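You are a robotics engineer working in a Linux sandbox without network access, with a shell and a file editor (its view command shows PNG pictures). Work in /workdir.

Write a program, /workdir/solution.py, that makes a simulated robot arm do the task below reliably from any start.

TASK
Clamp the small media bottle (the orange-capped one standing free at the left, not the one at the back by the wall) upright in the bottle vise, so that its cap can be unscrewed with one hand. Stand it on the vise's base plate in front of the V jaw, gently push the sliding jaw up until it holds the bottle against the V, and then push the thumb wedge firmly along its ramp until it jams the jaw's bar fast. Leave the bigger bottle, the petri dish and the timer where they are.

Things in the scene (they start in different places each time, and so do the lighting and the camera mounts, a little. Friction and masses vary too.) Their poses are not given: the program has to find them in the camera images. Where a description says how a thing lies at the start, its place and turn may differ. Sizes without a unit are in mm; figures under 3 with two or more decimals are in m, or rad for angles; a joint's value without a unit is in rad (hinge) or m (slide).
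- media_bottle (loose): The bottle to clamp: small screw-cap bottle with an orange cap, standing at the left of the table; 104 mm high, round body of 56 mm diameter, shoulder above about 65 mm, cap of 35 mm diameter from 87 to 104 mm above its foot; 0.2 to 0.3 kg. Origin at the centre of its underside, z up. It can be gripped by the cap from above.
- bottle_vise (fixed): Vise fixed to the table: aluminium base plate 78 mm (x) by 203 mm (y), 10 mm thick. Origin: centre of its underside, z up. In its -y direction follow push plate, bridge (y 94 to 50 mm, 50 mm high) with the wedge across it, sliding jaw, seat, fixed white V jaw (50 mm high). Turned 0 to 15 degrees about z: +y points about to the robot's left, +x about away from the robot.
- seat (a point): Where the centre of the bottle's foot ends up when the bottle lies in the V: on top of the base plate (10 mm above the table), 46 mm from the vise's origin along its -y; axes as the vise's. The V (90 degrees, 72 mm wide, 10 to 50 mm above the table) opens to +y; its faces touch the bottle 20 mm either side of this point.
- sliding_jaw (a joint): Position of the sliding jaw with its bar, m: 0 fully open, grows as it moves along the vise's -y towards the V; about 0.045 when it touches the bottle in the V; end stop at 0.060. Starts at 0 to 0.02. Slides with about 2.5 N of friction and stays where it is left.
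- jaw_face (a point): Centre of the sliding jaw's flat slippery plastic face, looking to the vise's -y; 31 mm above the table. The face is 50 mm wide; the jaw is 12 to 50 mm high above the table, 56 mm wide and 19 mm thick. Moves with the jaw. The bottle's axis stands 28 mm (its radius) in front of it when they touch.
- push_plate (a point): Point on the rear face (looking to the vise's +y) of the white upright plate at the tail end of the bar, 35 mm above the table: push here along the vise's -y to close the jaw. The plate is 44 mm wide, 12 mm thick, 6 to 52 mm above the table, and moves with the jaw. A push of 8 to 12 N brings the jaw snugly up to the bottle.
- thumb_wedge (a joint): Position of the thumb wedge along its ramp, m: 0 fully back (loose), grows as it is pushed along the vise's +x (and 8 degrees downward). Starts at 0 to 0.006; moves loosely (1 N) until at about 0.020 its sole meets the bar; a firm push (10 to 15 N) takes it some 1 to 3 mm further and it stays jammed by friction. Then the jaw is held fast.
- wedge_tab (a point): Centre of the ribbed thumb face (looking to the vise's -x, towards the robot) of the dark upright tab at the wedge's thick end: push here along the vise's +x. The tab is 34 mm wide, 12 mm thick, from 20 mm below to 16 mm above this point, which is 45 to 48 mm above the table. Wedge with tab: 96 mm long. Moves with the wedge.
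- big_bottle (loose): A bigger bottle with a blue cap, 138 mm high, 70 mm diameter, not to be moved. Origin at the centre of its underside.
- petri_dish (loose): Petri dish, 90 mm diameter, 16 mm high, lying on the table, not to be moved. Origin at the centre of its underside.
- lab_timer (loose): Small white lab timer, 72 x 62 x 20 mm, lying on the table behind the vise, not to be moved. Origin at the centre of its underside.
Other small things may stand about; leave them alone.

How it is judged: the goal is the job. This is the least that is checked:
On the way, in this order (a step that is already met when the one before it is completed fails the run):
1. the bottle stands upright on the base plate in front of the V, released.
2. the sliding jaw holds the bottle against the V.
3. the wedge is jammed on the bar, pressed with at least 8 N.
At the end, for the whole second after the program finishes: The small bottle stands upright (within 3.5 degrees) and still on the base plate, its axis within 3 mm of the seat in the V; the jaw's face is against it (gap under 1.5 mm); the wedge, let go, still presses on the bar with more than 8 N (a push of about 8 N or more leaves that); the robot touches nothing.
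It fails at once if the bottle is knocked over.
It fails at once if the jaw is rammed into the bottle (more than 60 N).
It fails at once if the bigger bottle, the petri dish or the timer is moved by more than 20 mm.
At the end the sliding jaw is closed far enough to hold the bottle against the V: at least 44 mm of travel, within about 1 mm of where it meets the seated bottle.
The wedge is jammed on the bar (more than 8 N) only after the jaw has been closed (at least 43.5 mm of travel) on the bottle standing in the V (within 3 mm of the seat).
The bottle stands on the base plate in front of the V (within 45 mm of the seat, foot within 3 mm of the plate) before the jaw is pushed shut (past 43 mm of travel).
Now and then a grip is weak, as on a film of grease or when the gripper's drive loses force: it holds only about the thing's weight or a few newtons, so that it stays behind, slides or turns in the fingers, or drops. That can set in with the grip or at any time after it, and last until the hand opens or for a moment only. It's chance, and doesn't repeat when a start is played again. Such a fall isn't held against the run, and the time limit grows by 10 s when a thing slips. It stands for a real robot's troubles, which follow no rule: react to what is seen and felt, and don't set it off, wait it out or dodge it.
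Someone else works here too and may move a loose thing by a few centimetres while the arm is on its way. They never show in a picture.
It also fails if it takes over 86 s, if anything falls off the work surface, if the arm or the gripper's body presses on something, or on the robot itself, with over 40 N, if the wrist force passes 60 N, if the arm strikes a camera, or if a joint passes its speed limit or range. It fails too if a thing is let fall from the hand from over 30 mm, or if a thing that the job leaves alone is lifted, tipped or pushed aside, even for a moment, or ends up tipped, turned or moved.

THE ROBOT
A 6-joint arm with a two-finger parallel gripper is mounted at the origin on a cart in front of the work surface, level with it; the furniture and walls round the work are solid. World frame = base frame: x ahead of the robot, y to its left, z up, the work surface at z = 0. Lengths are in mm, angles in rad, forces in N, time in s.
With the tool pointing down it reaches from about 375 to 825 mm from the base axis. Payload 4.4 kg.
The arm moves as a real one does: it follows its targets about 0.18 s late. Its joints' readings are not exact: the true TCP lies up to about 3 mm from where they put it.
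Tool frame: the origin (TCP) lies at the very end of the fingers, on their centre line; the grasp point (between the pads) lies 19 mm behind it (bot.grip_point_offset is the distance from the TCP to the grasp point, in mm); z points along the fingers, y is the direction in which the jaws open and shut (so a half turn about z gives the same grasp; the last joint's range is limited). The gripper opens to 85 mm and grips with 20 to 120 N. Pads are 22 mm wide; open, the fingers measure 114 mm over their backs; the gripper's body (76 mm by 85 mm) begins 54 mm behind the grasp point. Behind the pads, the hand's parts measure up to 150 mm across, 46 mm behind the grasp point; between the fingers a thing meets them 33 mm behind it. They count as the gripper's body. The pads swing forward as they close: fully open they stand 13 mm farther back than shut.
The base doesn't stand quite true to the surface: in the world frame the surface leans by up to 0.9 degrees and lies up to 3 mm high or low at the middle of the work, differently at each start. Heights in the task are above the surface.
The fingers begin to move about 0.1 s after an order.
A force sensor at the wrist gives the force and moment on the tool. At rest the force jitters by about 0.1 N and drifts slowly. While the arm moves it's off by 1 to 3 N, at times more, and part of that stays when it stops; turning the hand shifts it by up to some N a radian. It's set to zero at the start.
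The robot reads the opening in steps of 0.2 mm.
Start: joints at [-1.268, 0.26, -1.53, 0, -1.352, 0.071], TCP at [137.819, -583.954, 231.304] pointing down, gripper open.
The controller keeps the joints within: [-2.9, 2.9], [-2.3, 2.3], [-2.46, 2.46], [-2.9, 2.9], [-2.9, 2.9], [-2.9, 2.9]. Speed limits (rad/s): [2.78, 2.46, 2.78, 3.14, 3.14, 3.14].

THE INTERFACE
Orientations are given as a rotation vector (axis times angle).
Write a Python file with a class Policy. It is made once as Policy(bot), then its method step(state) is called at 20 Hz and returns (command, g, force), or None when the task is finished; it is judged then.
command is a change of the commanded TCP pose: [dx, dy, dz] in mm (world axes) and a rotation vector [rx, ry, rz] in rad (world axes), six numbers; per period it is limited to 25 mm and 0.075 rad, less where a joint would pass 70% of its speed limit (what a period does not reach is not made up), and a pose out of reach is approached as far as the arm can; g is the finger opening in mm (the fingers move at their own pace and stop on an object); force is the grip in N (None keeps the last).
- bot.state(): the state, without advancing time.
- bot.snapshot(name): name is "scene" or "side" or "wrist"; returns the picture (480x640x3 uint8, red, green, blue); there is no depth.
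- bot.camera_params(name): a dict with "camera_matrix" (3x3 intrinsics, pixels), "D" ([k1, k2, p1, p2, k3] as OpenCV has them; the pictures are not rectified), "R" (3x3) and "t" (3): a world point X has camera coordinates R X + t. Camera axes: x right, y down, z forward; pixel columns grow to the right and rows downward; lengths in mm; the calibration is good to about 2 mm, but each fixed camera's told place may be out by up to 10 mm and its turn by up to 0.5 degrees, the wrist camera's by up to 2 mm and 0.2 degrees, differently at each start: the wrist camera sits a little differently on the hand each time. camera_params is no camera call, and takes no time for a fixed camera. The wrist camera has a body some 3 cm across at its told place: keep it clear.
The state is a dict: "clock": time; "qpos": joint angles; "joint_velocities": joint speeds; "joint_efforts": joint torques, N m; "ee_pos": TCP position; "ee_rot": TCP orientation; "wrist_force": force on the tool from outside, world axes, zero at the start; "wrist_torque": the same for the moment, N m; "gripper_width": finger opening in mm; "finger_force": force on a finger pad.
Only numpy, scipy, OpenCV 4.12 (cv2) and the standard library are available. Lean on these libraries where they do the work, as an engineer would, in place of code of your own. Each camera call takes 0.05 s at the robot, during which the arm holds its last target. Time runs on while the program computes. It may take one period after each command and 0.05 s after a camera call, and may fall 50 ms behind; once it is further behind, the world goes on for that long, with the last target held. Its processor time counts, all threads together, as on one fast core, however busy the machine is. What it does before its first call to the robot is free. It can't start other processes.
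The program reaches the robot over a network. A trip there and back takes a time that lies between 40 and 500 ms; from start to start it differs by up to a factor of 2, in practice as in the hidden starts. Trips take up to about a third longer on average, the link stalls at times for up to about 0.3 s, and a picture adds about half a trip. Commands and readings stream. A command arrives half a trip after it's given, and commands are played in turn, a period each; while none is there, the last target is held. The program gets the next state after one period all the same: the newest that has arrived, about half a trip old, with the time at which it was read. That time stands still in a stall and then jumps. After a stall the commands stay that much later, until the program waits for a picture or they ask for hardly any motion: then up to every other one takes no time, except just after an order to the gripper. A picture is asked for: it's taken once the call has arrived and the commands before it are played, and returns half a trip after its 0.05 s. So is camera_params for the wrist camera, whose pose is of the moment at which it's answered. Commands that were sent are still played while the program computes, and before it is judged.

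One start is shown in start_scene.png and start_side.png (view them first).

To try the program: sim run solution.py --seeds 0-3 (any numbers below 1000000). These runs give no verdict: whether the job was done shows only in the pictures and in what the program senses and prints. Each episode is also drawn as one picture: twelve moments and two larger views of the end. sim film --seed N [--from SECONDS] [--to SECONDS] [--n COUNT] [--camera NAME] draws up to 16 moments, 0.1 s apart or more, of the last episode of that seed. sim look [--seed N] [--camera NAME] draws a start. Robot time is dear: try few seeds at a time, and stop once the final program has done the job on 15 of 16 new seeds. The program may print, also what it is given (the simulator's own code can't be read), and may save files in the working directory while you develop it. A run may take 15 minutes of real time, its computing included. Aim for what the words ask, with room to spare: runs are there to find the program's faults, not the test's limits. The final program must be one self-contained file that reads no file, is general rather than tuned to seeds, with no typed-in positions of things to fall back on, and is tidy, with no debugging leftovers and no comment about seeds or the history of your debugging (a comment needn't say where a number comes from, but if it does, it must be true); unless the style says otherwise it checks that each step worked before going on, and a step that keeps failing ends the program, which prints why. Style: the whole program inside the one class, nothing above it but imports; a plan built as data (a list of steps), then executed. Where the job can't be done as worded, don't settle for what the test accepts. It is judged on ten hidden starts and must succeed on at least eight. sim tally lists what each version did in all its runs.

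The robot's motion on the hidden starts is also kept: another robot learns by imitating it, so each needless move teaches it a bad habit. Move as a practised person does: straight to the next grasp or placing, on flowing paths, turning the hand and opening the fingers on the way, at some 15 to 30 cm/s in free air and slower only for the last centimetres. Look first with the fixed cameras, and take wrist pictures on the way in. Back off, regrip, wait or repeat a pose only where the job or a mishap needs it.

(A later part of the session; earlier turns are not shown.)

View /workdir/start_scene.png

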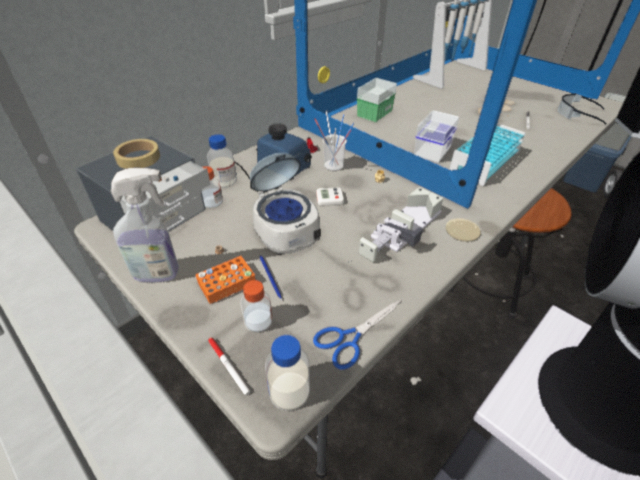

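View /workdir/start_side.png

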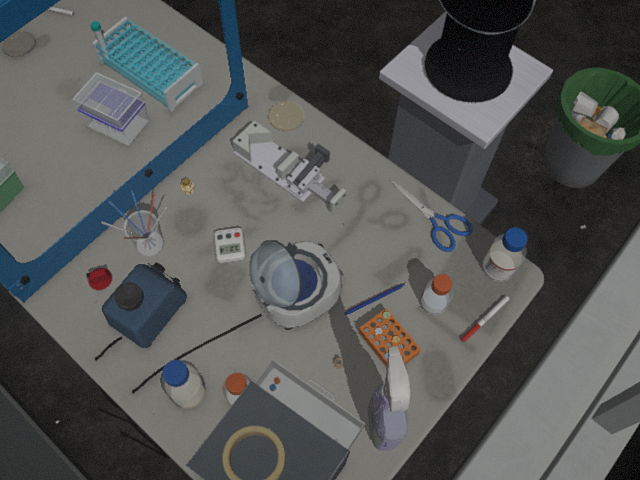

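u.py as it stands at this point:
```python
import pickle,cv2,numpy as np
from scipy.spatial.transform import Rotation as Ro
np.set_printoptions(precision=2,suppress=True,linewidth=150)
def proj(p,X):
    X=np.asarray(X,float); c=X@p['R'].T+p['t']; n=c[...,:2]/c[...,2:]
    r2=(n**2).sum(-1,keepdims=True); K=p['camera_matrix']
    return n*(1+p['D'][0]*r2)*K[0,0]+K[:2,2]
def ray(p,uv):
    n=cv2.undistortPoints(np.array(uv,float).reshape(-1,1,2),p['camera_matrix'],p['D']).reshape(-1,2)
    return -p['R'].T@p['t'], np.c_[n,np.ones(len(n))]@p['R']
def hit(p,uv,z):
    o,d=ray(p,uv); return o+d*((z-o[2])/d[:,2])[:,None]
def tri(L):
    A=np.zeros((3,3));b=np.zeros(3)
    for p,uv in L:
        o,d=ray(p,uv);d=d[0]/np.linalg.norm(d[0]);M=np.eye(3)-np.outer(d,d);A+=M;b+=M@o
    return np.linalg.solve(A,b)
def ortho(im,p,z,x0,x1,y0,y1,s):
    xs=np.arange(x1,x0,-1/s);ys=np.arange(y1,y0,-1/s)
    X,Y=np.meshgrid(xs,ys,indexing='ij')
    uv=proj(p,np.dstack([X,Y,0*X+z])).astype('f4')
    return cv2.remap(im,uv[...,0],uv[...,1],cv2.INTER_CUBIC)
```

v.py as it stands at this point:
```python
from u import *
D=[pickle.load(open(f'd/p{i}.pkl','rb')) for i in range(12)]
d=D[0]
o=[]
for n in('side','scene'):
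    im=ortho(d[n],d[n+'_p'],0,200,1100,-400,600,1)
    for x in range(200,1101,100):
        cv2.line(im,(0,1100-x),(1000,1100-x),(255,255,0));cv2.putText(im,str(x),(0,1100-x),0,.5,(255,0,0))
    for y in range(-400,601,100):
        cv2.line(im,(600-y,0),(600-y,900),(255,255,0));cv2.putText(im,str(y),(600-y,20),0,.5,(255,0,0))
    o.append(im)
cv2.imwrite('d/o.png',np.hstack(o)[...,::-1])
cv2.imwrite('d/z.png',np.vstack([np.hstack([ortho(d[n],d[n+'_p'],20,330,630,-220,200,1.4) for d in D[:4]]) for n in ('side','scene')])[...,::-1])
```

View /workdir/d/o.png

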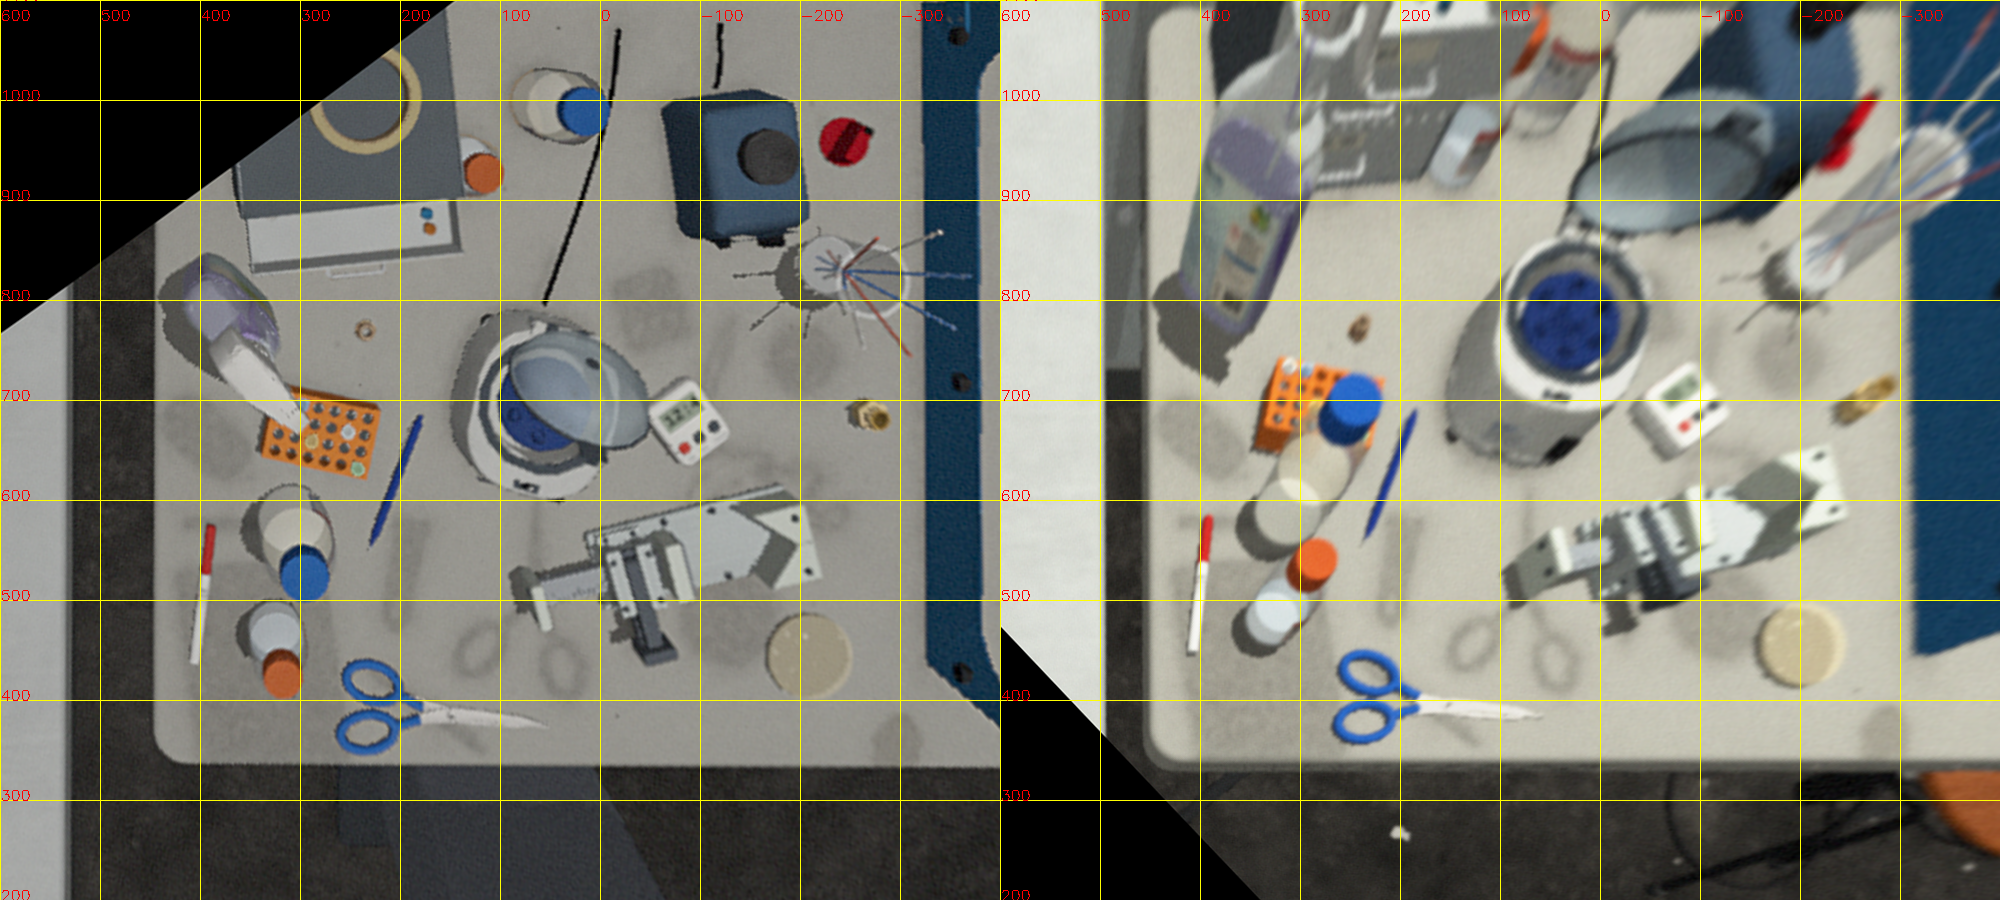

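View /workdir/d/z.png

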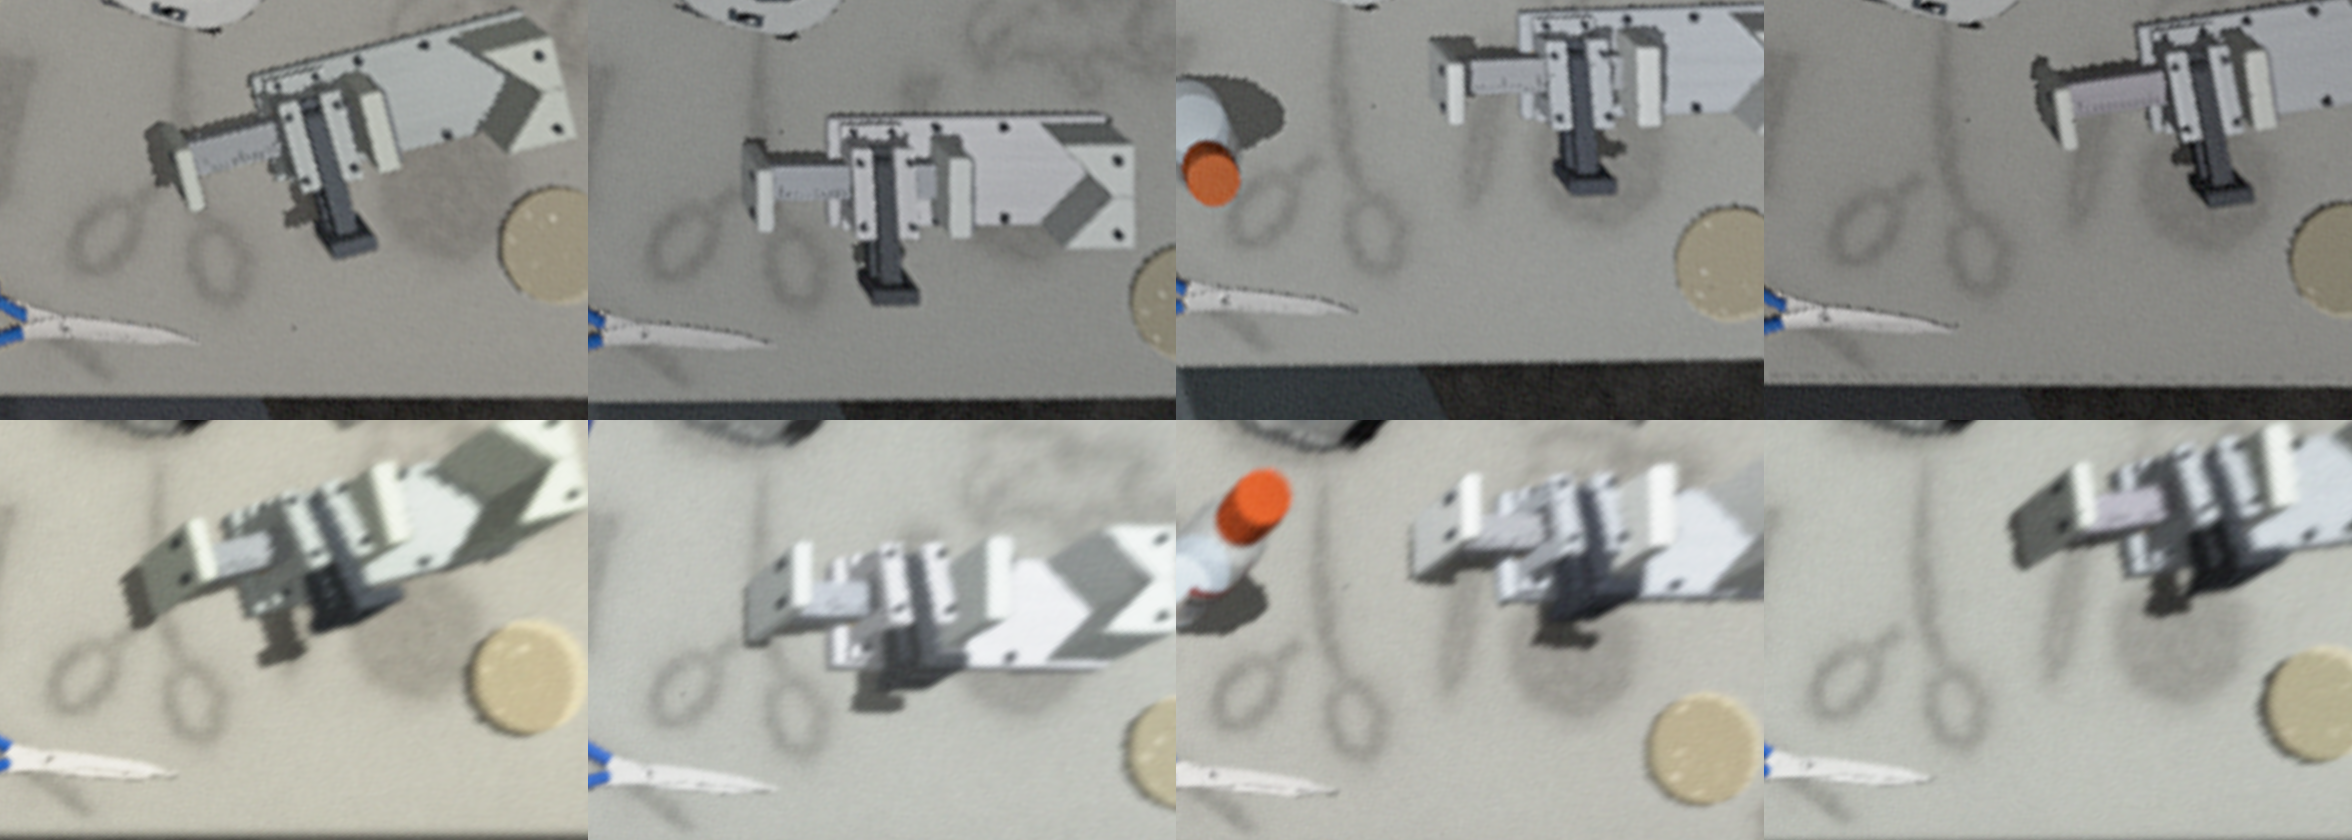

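```bash
cd /workdir; cat > v.py <<'E'
from u import *
D=[pickle.load(open(f'd/p{i}.pkl','rb')) for i in range(12)]
d=D[0]
o=[]
for n in('scene','side'):
    im=cv2.resize(d[n],None,fx=1.5,fy=1.5)
    for x,y in((440,-315),(400,-315),(440,-700)):
      for z in range(0,900,50):
        u=proj(d[n+'_p'],[x,y,z])*1.5
        cv2.circle(im,tuple(int(a) for a in u),2,(255,0,0),-1)
    o.append(im)
cv2.imwrite('d/o.png',np.hstack(o)[...,::-1])
for d in D:
    r=[]
    for lo,hi,z in (((3,140,70),(14,255,255),104),((100,170,70),(115,255,255),138)):
        h=cv2.cvtColor(d['side'],cv2.COLOR_RGB2HSV);m=cv2.inRange(h,lo,hi)
        m=cv2.morphologyEx(m,cv2.MORPH_OPEN,cv2.getStructuringElement(2,(11,11)))
        n,l,s,c=cv2.connectedComponentsWithStats(m)
        r+=[(hit(d['side_p'],c[i],z-5)[0,:2].round(),s[i,4]) for i in range(1,n) if hit(d['side_p'],c[i],z)[0,0]<800 and hit(d['side_p'],c[i],z)[0,1]>0]
    print(r, np.linalg.norm(r[0][0]-r[-1][0]))
E
python3 v.py; sim look --seed 0 --camera foo
```

View /workdir/d/o.png

```text
[(array([480., 326.]), np.int32(289)), (array([589., 309.]), np.int32(361))] 110.3177229641729
[(array([383., 361.]), np.int32(292)), (array([577., 315.]), np.int32(389))] 199.37903600930565
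[(array([543., 190.]), np.int32(260)), (array([592., 303.]), np.int32(343))] 123.1665539016173
[(array([552., 306.]), np.int32(247)), (array([426., 336.]), np.int32(336))] 129.52219886953742
[(array([444., 289.]), np.int32(215)), (array([580., 297.]), np.int32(360))] 136.23509092741122
[(array([465., 329.]), np.int32(231))] 0.0
[(array([562., 315.]), np.int32(283)), (array([426., 334.]), np.int32(351))] 137.32079230764728
[(array([509., 184.]), np.int32(206))] 0.0
[(array([540., 317.]), np.int32(229))] 0.0
[(array([582., 329.]), np.int32(244))] 0.0
[(array([567., 332.]), np.int32(238))] 0.0
[(array([491., 188.]), np.int32(267))] 0.0
refused: cameras: scene, side, wrist
```

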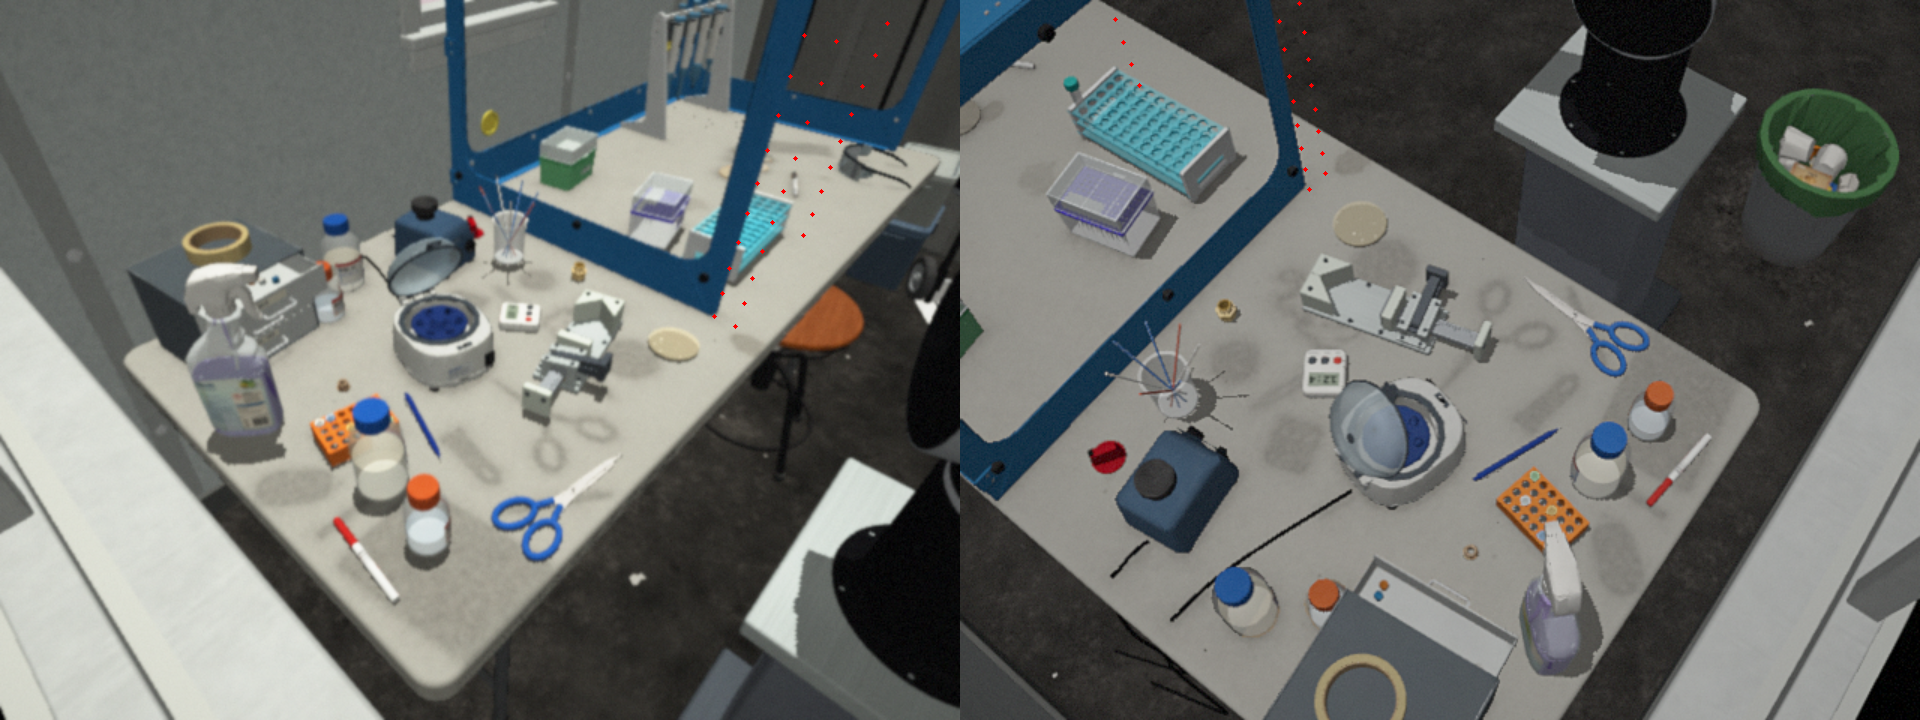

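```bash
cd /workdir; cat > probe2.py <<'E'
import numpy as np, cv2, pickle, os
from scipy.spatial.transform import Rotation as Ro
from scipy.interpolate import CubicSpline
class Policy:
    def __init__(s,bot):
        s.bot=bot; s.g=s.run(); s.out=[]; s.log=[]
    def step(s,st):
        s.st=st; s.log.append(st)
        return next(s.g,None)
    def go(s,pts,T,g=85):
        P=np.array([s.p]+pts,float); d=np.r_[0,np.cumsum(np.linalg.norm(np.diff(P*[1,1,1,100],axis=0),axis=1))]
        c=CubicSpline(d/d[-1],P,bc_type='natural'); n=int(T*20)
        for i in range(1,n+1):
            u=i/n; q=c(u*u*(3-2*u)); dd=q-s.p; s.p=q
            yield np.r_[dd[:3],0,0,dd[3]],g,None
    def pic(s,names=('wrist',)):
        for i in range(6): yield np.zeros(6),85,None
        d={}
        for n in names:
            d[n]=s.bot.snapshot(n); d[n+'_p']=s.bot.camera_params(n)
        d['st']=s.bot.state(); print(d['st']['ee_pos'],s.p,d['st']['qpos'],d['st']['wrist_force'])
        s.out.append(d)
    def run(s):
        R=Ro.from_rotvec(s.st['ee_rot']).as_matrix()
        s.p=np.r_[s.st['ee_pos'],np.arctan2(R[1,0],R[0,0])]
        yield from s.go([[290,-280,225,-.9],[500,-70,200,0]],3.2)
        yield from s.pic(('wrist','scene','side'))
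        yield from s.go([[440,-60,130,0]],1)
        yield from s.pic()
        yield from s.go([[570,-90,130,0]],1)
        yield from s.pic()
        yield from s.go([[540,-130,150,1.57]],2)
        yield from s.pic(('wrist','scene','side'))
        yield from s.go([[520,30,130,1.57]],1.2)
        yield from s.pic()
        yield from s.go([[480,320,190,1.57]],2)
        yield from s.pic(('wrist','scene','side'))
        k=len([f for f in os.listdir('/workdir/d') if f.startswith('q')])
        pickle.dump((s.out,s.log),open('/workdir/d/q%d.pkl'%k,'wb'))
E
sim run probe2.py --seeds 0-1; cat > v.py <<'E'
from u import *
for k in (0,1):
  D,_=pickle.load(open(f'd/q{k}.pkl','rb'))
  cv2.imwrite(f'd/o{k}.png',np.vstack([np.hstack([d['wrist'] for d in D[j:j+3]]) for j in (0,3)]+[np.hstack([D[0]['scene'],D[3]['scene'],D[3]['side']])])[...,::-1])
E
python3 v.py
```

View /workdir/d/o0.png

View /workdir/d/o1.png

```text
seed 0: ran (19.46 s)
  peaks (forces smoothed over 0.04 s; joint_speed as a share of its limit): {'wrist_N': 1.05, 'joint_speed': 0.38}
  printed:
    [500.17669894 -70.09377471 200.71885811] [ 5.00000000e+02 -7.00000000e+01  2.00000000e+02 -5.55111512e-17] [-5.46582317e-02  3.40630399e-02 -1.84244322e+00  1.03573054e-04
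     -1.26469647e+00 -5.48993122e-02] [-5.09339083 -2.13503301 -0.3630787 ]
    [440.53607296 -60.2661088  130.91609545] [440. -60. 130.   0.] [-3.98628211e-02 -5.43629446e-02 -2.07639152e+00  1.16064437e-04
     -1.11870793e+00 -3.98275522e-02] [-4.272175   -2.27624174 -0.23887284]
    [570.23776501 -90.18504404 130.95372668] [570. -90. 130.   0.] [-8.28616992e-02  2.85376896e-01 -1.70516320e+00  6.36160449e-05
     -1.14988924e+00 -8.27525080e-02] [-4.60627027 -2.41455864 -0.23246911]
    [ 540.28402431 -130.30680728  151.07500803] [ 540.   -130.    150.      1.57] [-1.59796443e-01  2.10639909e-01 -1.75189709e+00  6.47549047e-05
     -1.17809285e+00 -1.72967080e+00] [-2.56359892 -7.76495354 -0.3630984 ]
    [520.56885749  29.34013967 131.54255267] [520.    30.   130.     1.57] [ 1.38250037e-01  1.45077461e-01 -1.86829055e+00  6.23894262e-05
     -1.12631994e+00 -1.43071848e+00] [-2.79702110e+00 -7.57262665e+00 -2.73428821e-03]
    [480.05186517 319.79292717 190.65625313] [480.   320.   190.     1.57] [ 6.61691683e-01  2.28192883e-01 -1.64941325e+00  9.43991125e-05
     -1.26377883e+00 -9.08205229e-01] [-2.53675469 -8.20628827 -0.3480255 ]
seed 1: ran (19.49 s)
  peaks (forces smoothed over 0.04 s; joint_speed as a share of its limit): {'wrist_N': 1.03, 'joint_speed': 0.39}
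  printed:
    [500.12260599 -70.12183571 200.7202521 ] [ 5.00000000e+02 -7.00000000e+01  2.00000000e+02 -5.55111512e-17] [-5.47271187e-02  3.40544675e-02 -1.84244783e+00  1.14165651e-04
     -1.26482840e+00 -5.49598094e-02] [ 1.01771966  3.84361456 -0.46969714]
    [440.54518108 -60.29908111 130.95342302] [440. -60. 130.   0.] [-3.99053675e-02 -5.43500249e-02 -2.07630367e+00  7.41981892e-05
     -1.11881183e+00 -3.98710950e-02] [ 0.56073659  3.63717881 -0.18403639]
    [570.20454039 -90.22169008 130.95623342] [570. -90. 130.   0.] [-8.29386916e-02  2.85371700e-01 -1.70516229e+00  7.87807650e-05
     -1.14996600e+00 -8.28622389e-02] [ 0.61220686  3.96340382 -0.18089428]
    [ 540.27641171 -130.30168032  151.09480583] [ 540.   -130.    150.      1.57] [-1.59805379e-01  2.10609053e-01 -1.75188814e+00  9.08399388e-05
     -1.17814303e+00 -1.72976924e+00] [-2.57266251  4.75690727 -0.11967007]
    [520.66770205  29.25025037 131.78126934] [520.    30.   130.     1.57] [ 1.38050439e-01  1.44719818e-01 -1.86817637e+00  6.56743304e-05
     -1.12645418e+00 -1.43083845e+00] [-2.93879526  5.01413478 -0.37954775]
    [480.2206705  320.03211988 190.70732623] [480.   320.   190.     1.57] [ 6.61859583e-01  2.28757945e-01 -1.64865004e+00  6.09618735e-05
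     -1.26388181e+00 -9.08287880e-01] [-2.55086778  4.95639934  0.09404209]
seed 0 drawn, picture: /workdir/pics/film_14_0.png
seed 1 drawn, picture: /workdir/pics/film_14_1.png
2 run
```

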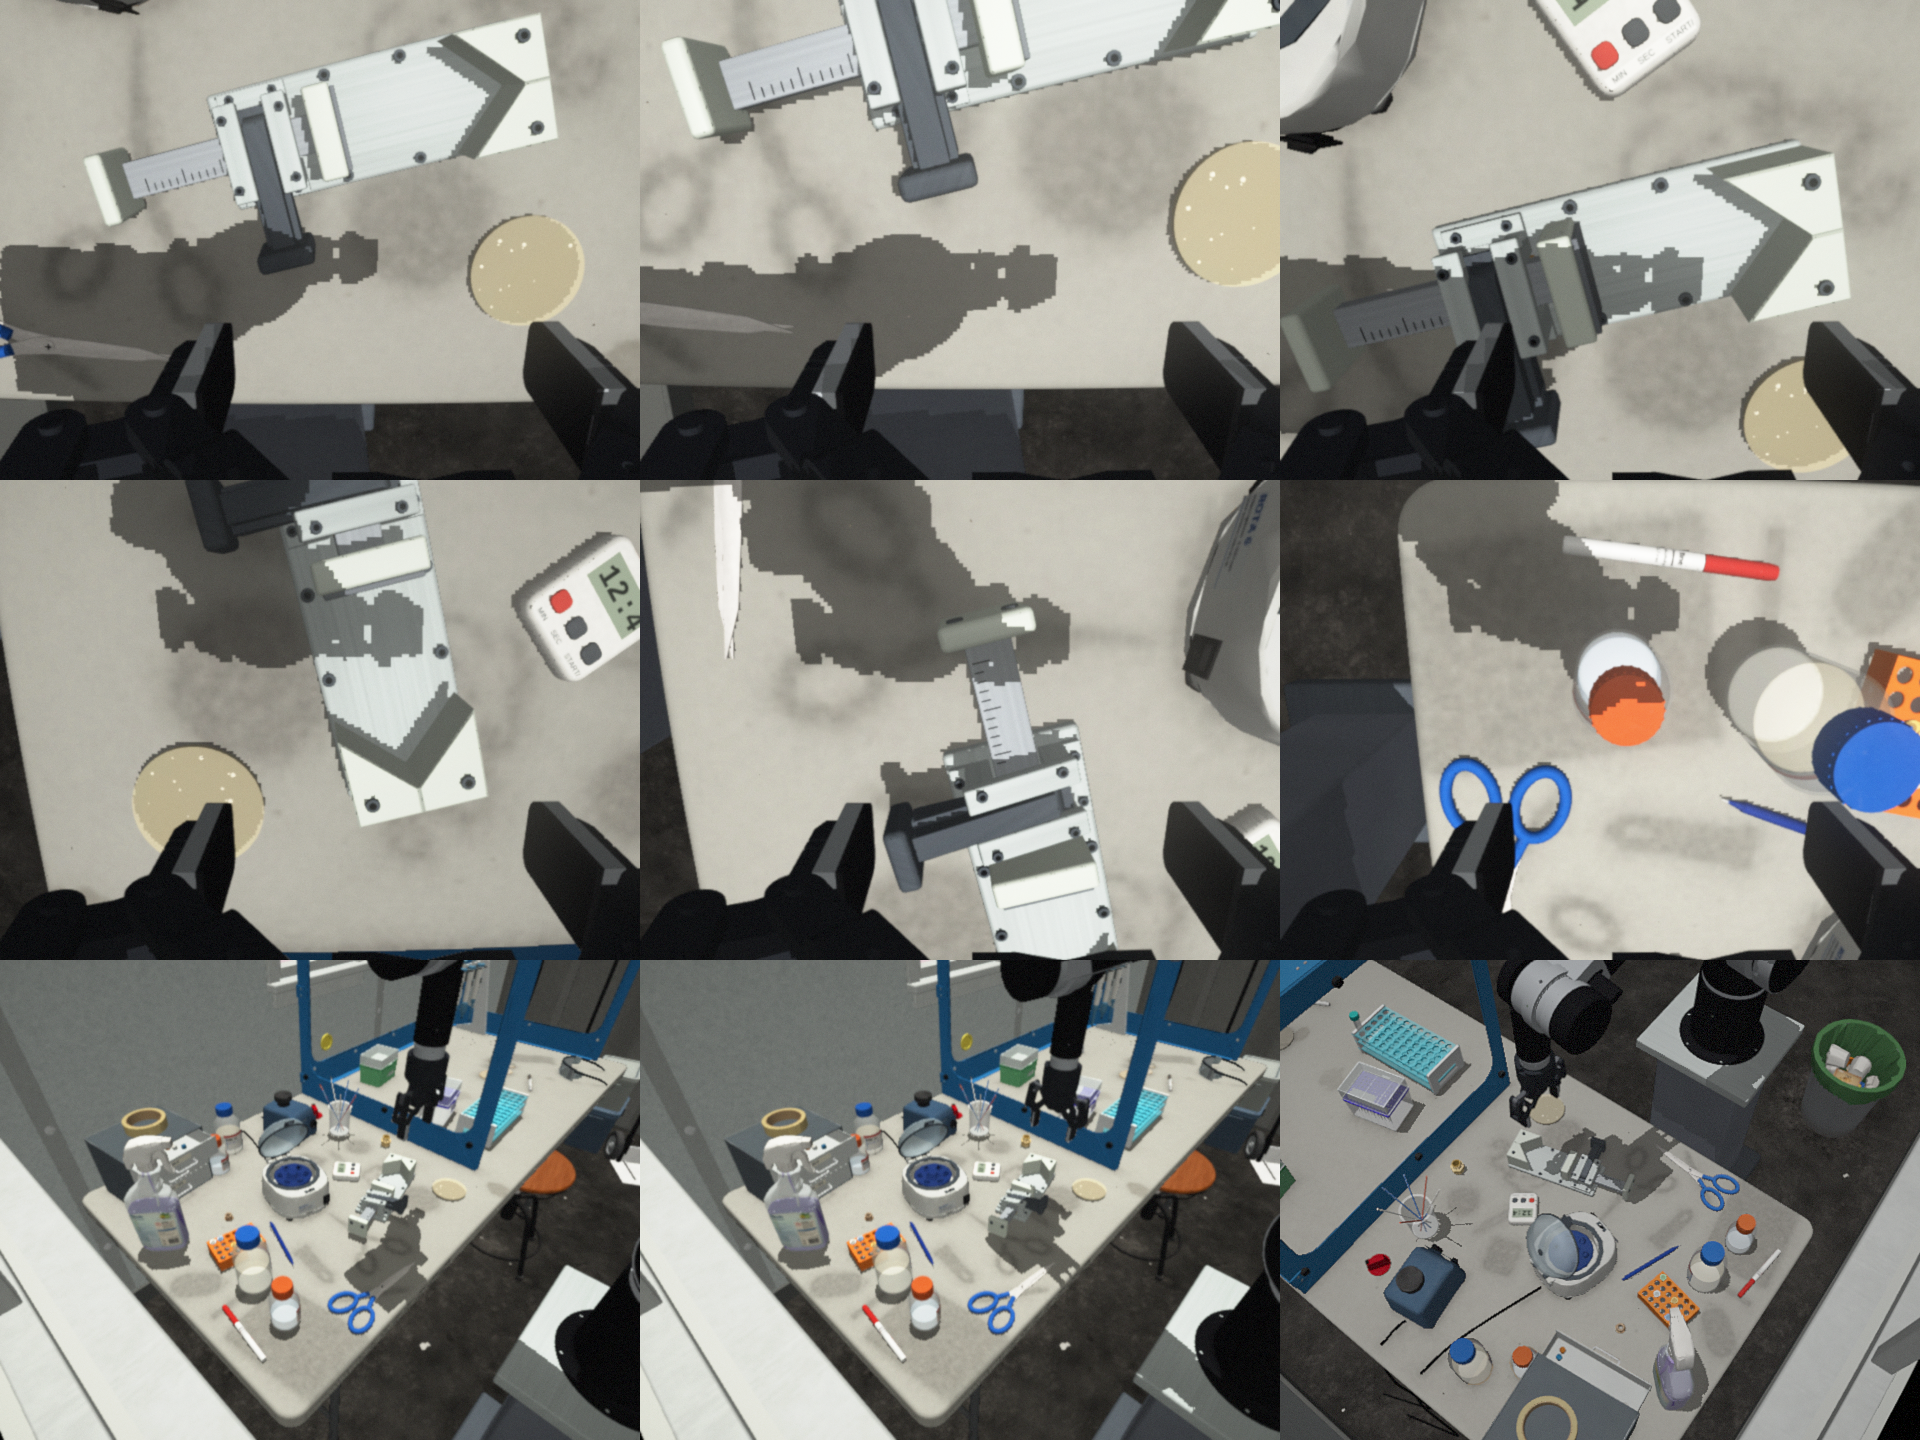

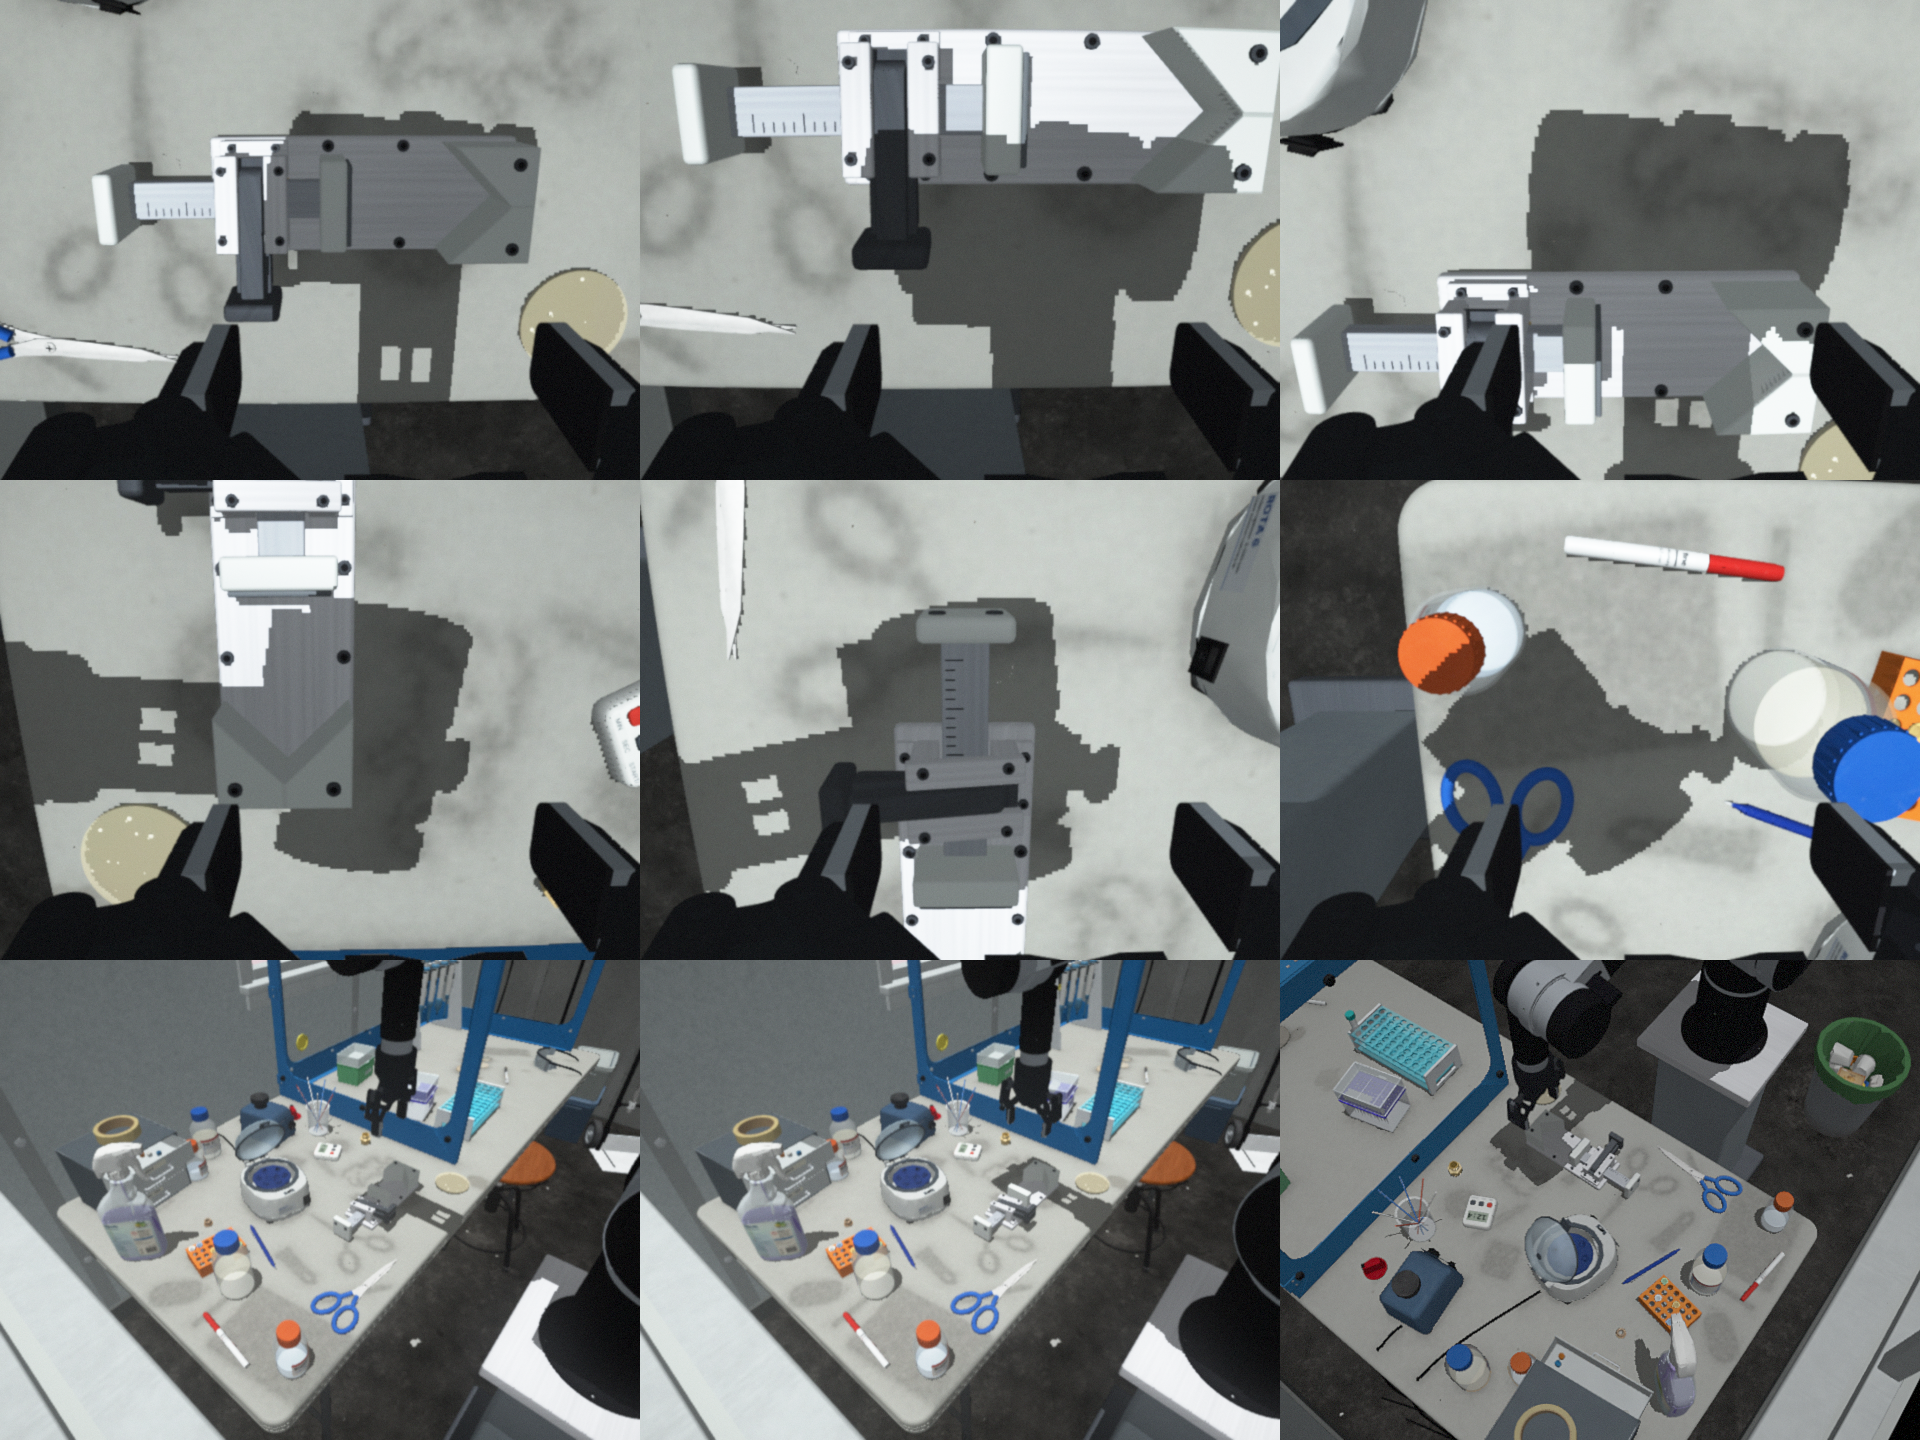

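```bash
cd /workdir; cat > v.py <<'E'
from u import *
from scipy.optimize import least_squares
def spots(im):
    g=np.log(cv2.cvtColor(im,cv2.COLOR_RGB2GRAY).astype('f4')+10)
    bh=cv2.morphologyEx(cv2.GaussianBlur(g,(0,0),.8),cv2.MORPH_BLACKHAT,cv2.getStructuringElement(2,(27,27)))
    out=[]
    n,l,s,c=cv2.connectedComponentsWithStats((bh>.45).astype('u1'))
    return np.array([c[i] for i in range(1,n) if 30<s[i,4]<400 and .7<s[i,2]/s[i,3]<1.4 and s[i,4]>.6*s[i,2]*s[i,3]])
rough={'v1':([523,35],[520,164],52),'v2':([537,127],[512,249],52),'b1':([399,56],[403,145],11),'b2':([420,157],[399,242],11),'b3':([323,75],[328,146],11),
'r1':([278,106],[279,171],52),'r2':([296,177],[279,241],52),'r3':([221,120],[221,171],52),'r4':([241,191],[222,241],52)}
for k in (0,1):
  D,_=pickle.load(open(f'd/q{k}.pkl','rb'))
  S=[spots(d['wrist']) for d in D]
  P={}
  for n,v in rough.items():
    X=hit(D[0]['wrist_p'],v[k],v[2])[0]
    L=[]
    for d,s in zip(D[:5],S):
        e=np.linalg.norm(s-proj(d['wrist_p'],X),axis=1)
        if e.min()<12: L.append((d['wrist_p'],s[e.argmin()]))
    if len(L)>1:
        X=tri(L);P[n]=X;print(n,X,len(L),[round(np.linalg.norm(proj(p,X)-u),1) for p,u in L])
  a=(P['r1']+P['r2']-P['v1']-P['v2'])[:2];a/=np.linalg.norm(a);R=np.array([[a[1],-a[0]],a]);o=(P['v1']+P['v2'])[:2]/2+a*90
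  print(o,np.degrees(np.arctan2(-a[0],a[1])))
  for n in P: print(n,R@(P[n][:2]-o),P[n][2])
  ims=[]
  for z in (10,50):
    xs=np.arange(60,-110,-1/4);ys=np.arange(200,-120,-1/4);X,Y=np.meshgrid(xs,ys,indexing='ij')
    W=np.dstack([X,Y])@R+o;uv=proj(D[0]['wrist_p'],np.dstack([W,0*X+z])).astype('f4')
    im=cv2.remap(D[0]['wrist'],uv[...,0],uv[...,1],cv2.INTER_CUBIC)
    for x in range(-100,60,20): cv2.line(im,(0,(60-x)*4),(1280,(60-x)*4),(255,255,0));cv2.putText(im,str(x),(0,(60-x)*4),0,.5,(255,0,0))
    for y in range(-100,200,20): cv2.line(im,((200-y)*4,0),((200-y)*4,700),(255,255,0));cv2.putText(im,str(y),((200-y)*4,20),0,.5,(255,0,0))
    ims.append(im)
  cv2.imwrite(f'd/o{k}.png',np.vstack(ims)[...,::-1])
E
python3 v.py
```

View /workdir/d/o0.png

```text
v1 [ 601.53 -167.78   47.1 ] 3 [np.float64(2.9), np.float64(3.7), np.float64(0.8)]
v2 [ 549.99 -180.17   47.57] 4 [np.float64(2.0), np.float64(4.7), np.float64(4.9), np.float64(0.9)]
b1 [ 591.68 -103.16   11.73] 4 [np.float64(2.6), np.float64(2.5), np.float64(3.0), np.float64(2.0)]
b2 [ 528.   -118.86   13.52] 5 [np.float64(2.0), np.float64(2.1), np.float64(2.1), np.float64(2.0), np.float64(1.5)]
b3 [580.7  -55.28  13.58] 3 [np.float64(1.7), np.float64(1.6), np.float64(0.8)]
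r1 [561.65 -29.16  43.33] 4 [np.float64(2.3), np.float64(1.8), np.float64(3.9), np.float64(1.7)]
r2 [520.74 -38.71  47.73] 4 [np.float64(2.0), np.float64(0.9), np.float64(0.6), np.float64(3.0)]
r3 [553.82   4.98  44.35] 3 [np.float64(1.1), np.float64(1.8), np.float64(2.1)]
r4 [513.01  -5.03  52.  ] 3 [np.float64(1.1), np.float64(1.5), np.float64(0.3)]
[554.19 -86.59] 13.865050180804669
v1 [ 26.5  -90.16] 47.09777764539578
v2 [-26.5  -89.84] 47.57439695036843
b1 [ 32.42 -25.07] 11.727041554037667
b2 [-33.16 -25.05] 13.521224576404286
b3 [33.24 24.05] 13.578030423226512
r1 [21.01 53.98] 43.33286057008476
r2 [-21.01  54.51] 47.731631608938045
r3 [21.58 88.99] 44.35086822786384
r4 [-20.43  89.05] 51.997255897539404
v1 [ 529.07 -170.86   51.82] 4 [np.float64(1.3), np.float64(1.4), np.float64(4.8), np.float64(2.1)]
v2 [ 477.37 -170.52   53.07] 4 [np.float64(1.1), np.float64(1.7), np.float64(4.4), np.float64(1.7)]
b1 [ 536.23 -106.8    14.34] 5 [np.float64(1.1), np.float64(2.0), np.float64(2.6), np.float64(2.1), np.float64(2.8)]
b2 [ 470.87 -106.73   16.04] 5 [np.float64(0.8), np.float64(1.6), np.float64(2.4), np.float64(1.0), np.float64(2.7)]
b3 [536.17 -58.    15.2 ] 5 [np.float64(1.2), np.float64(0.8), np.float64(1.4), np.float64(2.4), np.float64(2.7)]
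r1 [524.38 -27.86  45.75] 4 [np.float64(1.0), np.float64(2.4), np.float64(2.2), np.float64(3.5)]
r2 [483.01 -28.06  52.19] 4 [np.float64(1.0), np.float64(1.9), np.float64(1.6), np.float64(3.2)]
r3 [524.71   6.68  46.03] 4 [np.float64(0.9), np.float64(3.1), np.float64(0.2), np.float64(3.0)]
r4 [483.36   6.68  52.29] 3 [np.float64(1.0), np.float64(2.4), np.float64(2.7)]
[503.52 -80.69] -0.18998857807173775
v1 [ 25.85 -90.08] 51.81540083503753
v2 [-25.85 -89.92] 53.07335400411329
b1 [ 32.8 -26. ] 14.343273682222701
b2 [-32.56 -26.15] 16.037234836752074
b3 [32.58 22.8 ] 15.202923009560182
r1 [20.68 52.9 ] 45.74752359449829
r2 [-20.68  52.56] 52.18751538013806
r3 [20.91 87.44] 46.03427541874253
r4 [-20.45  87.3 ] 52.29129464585237
```

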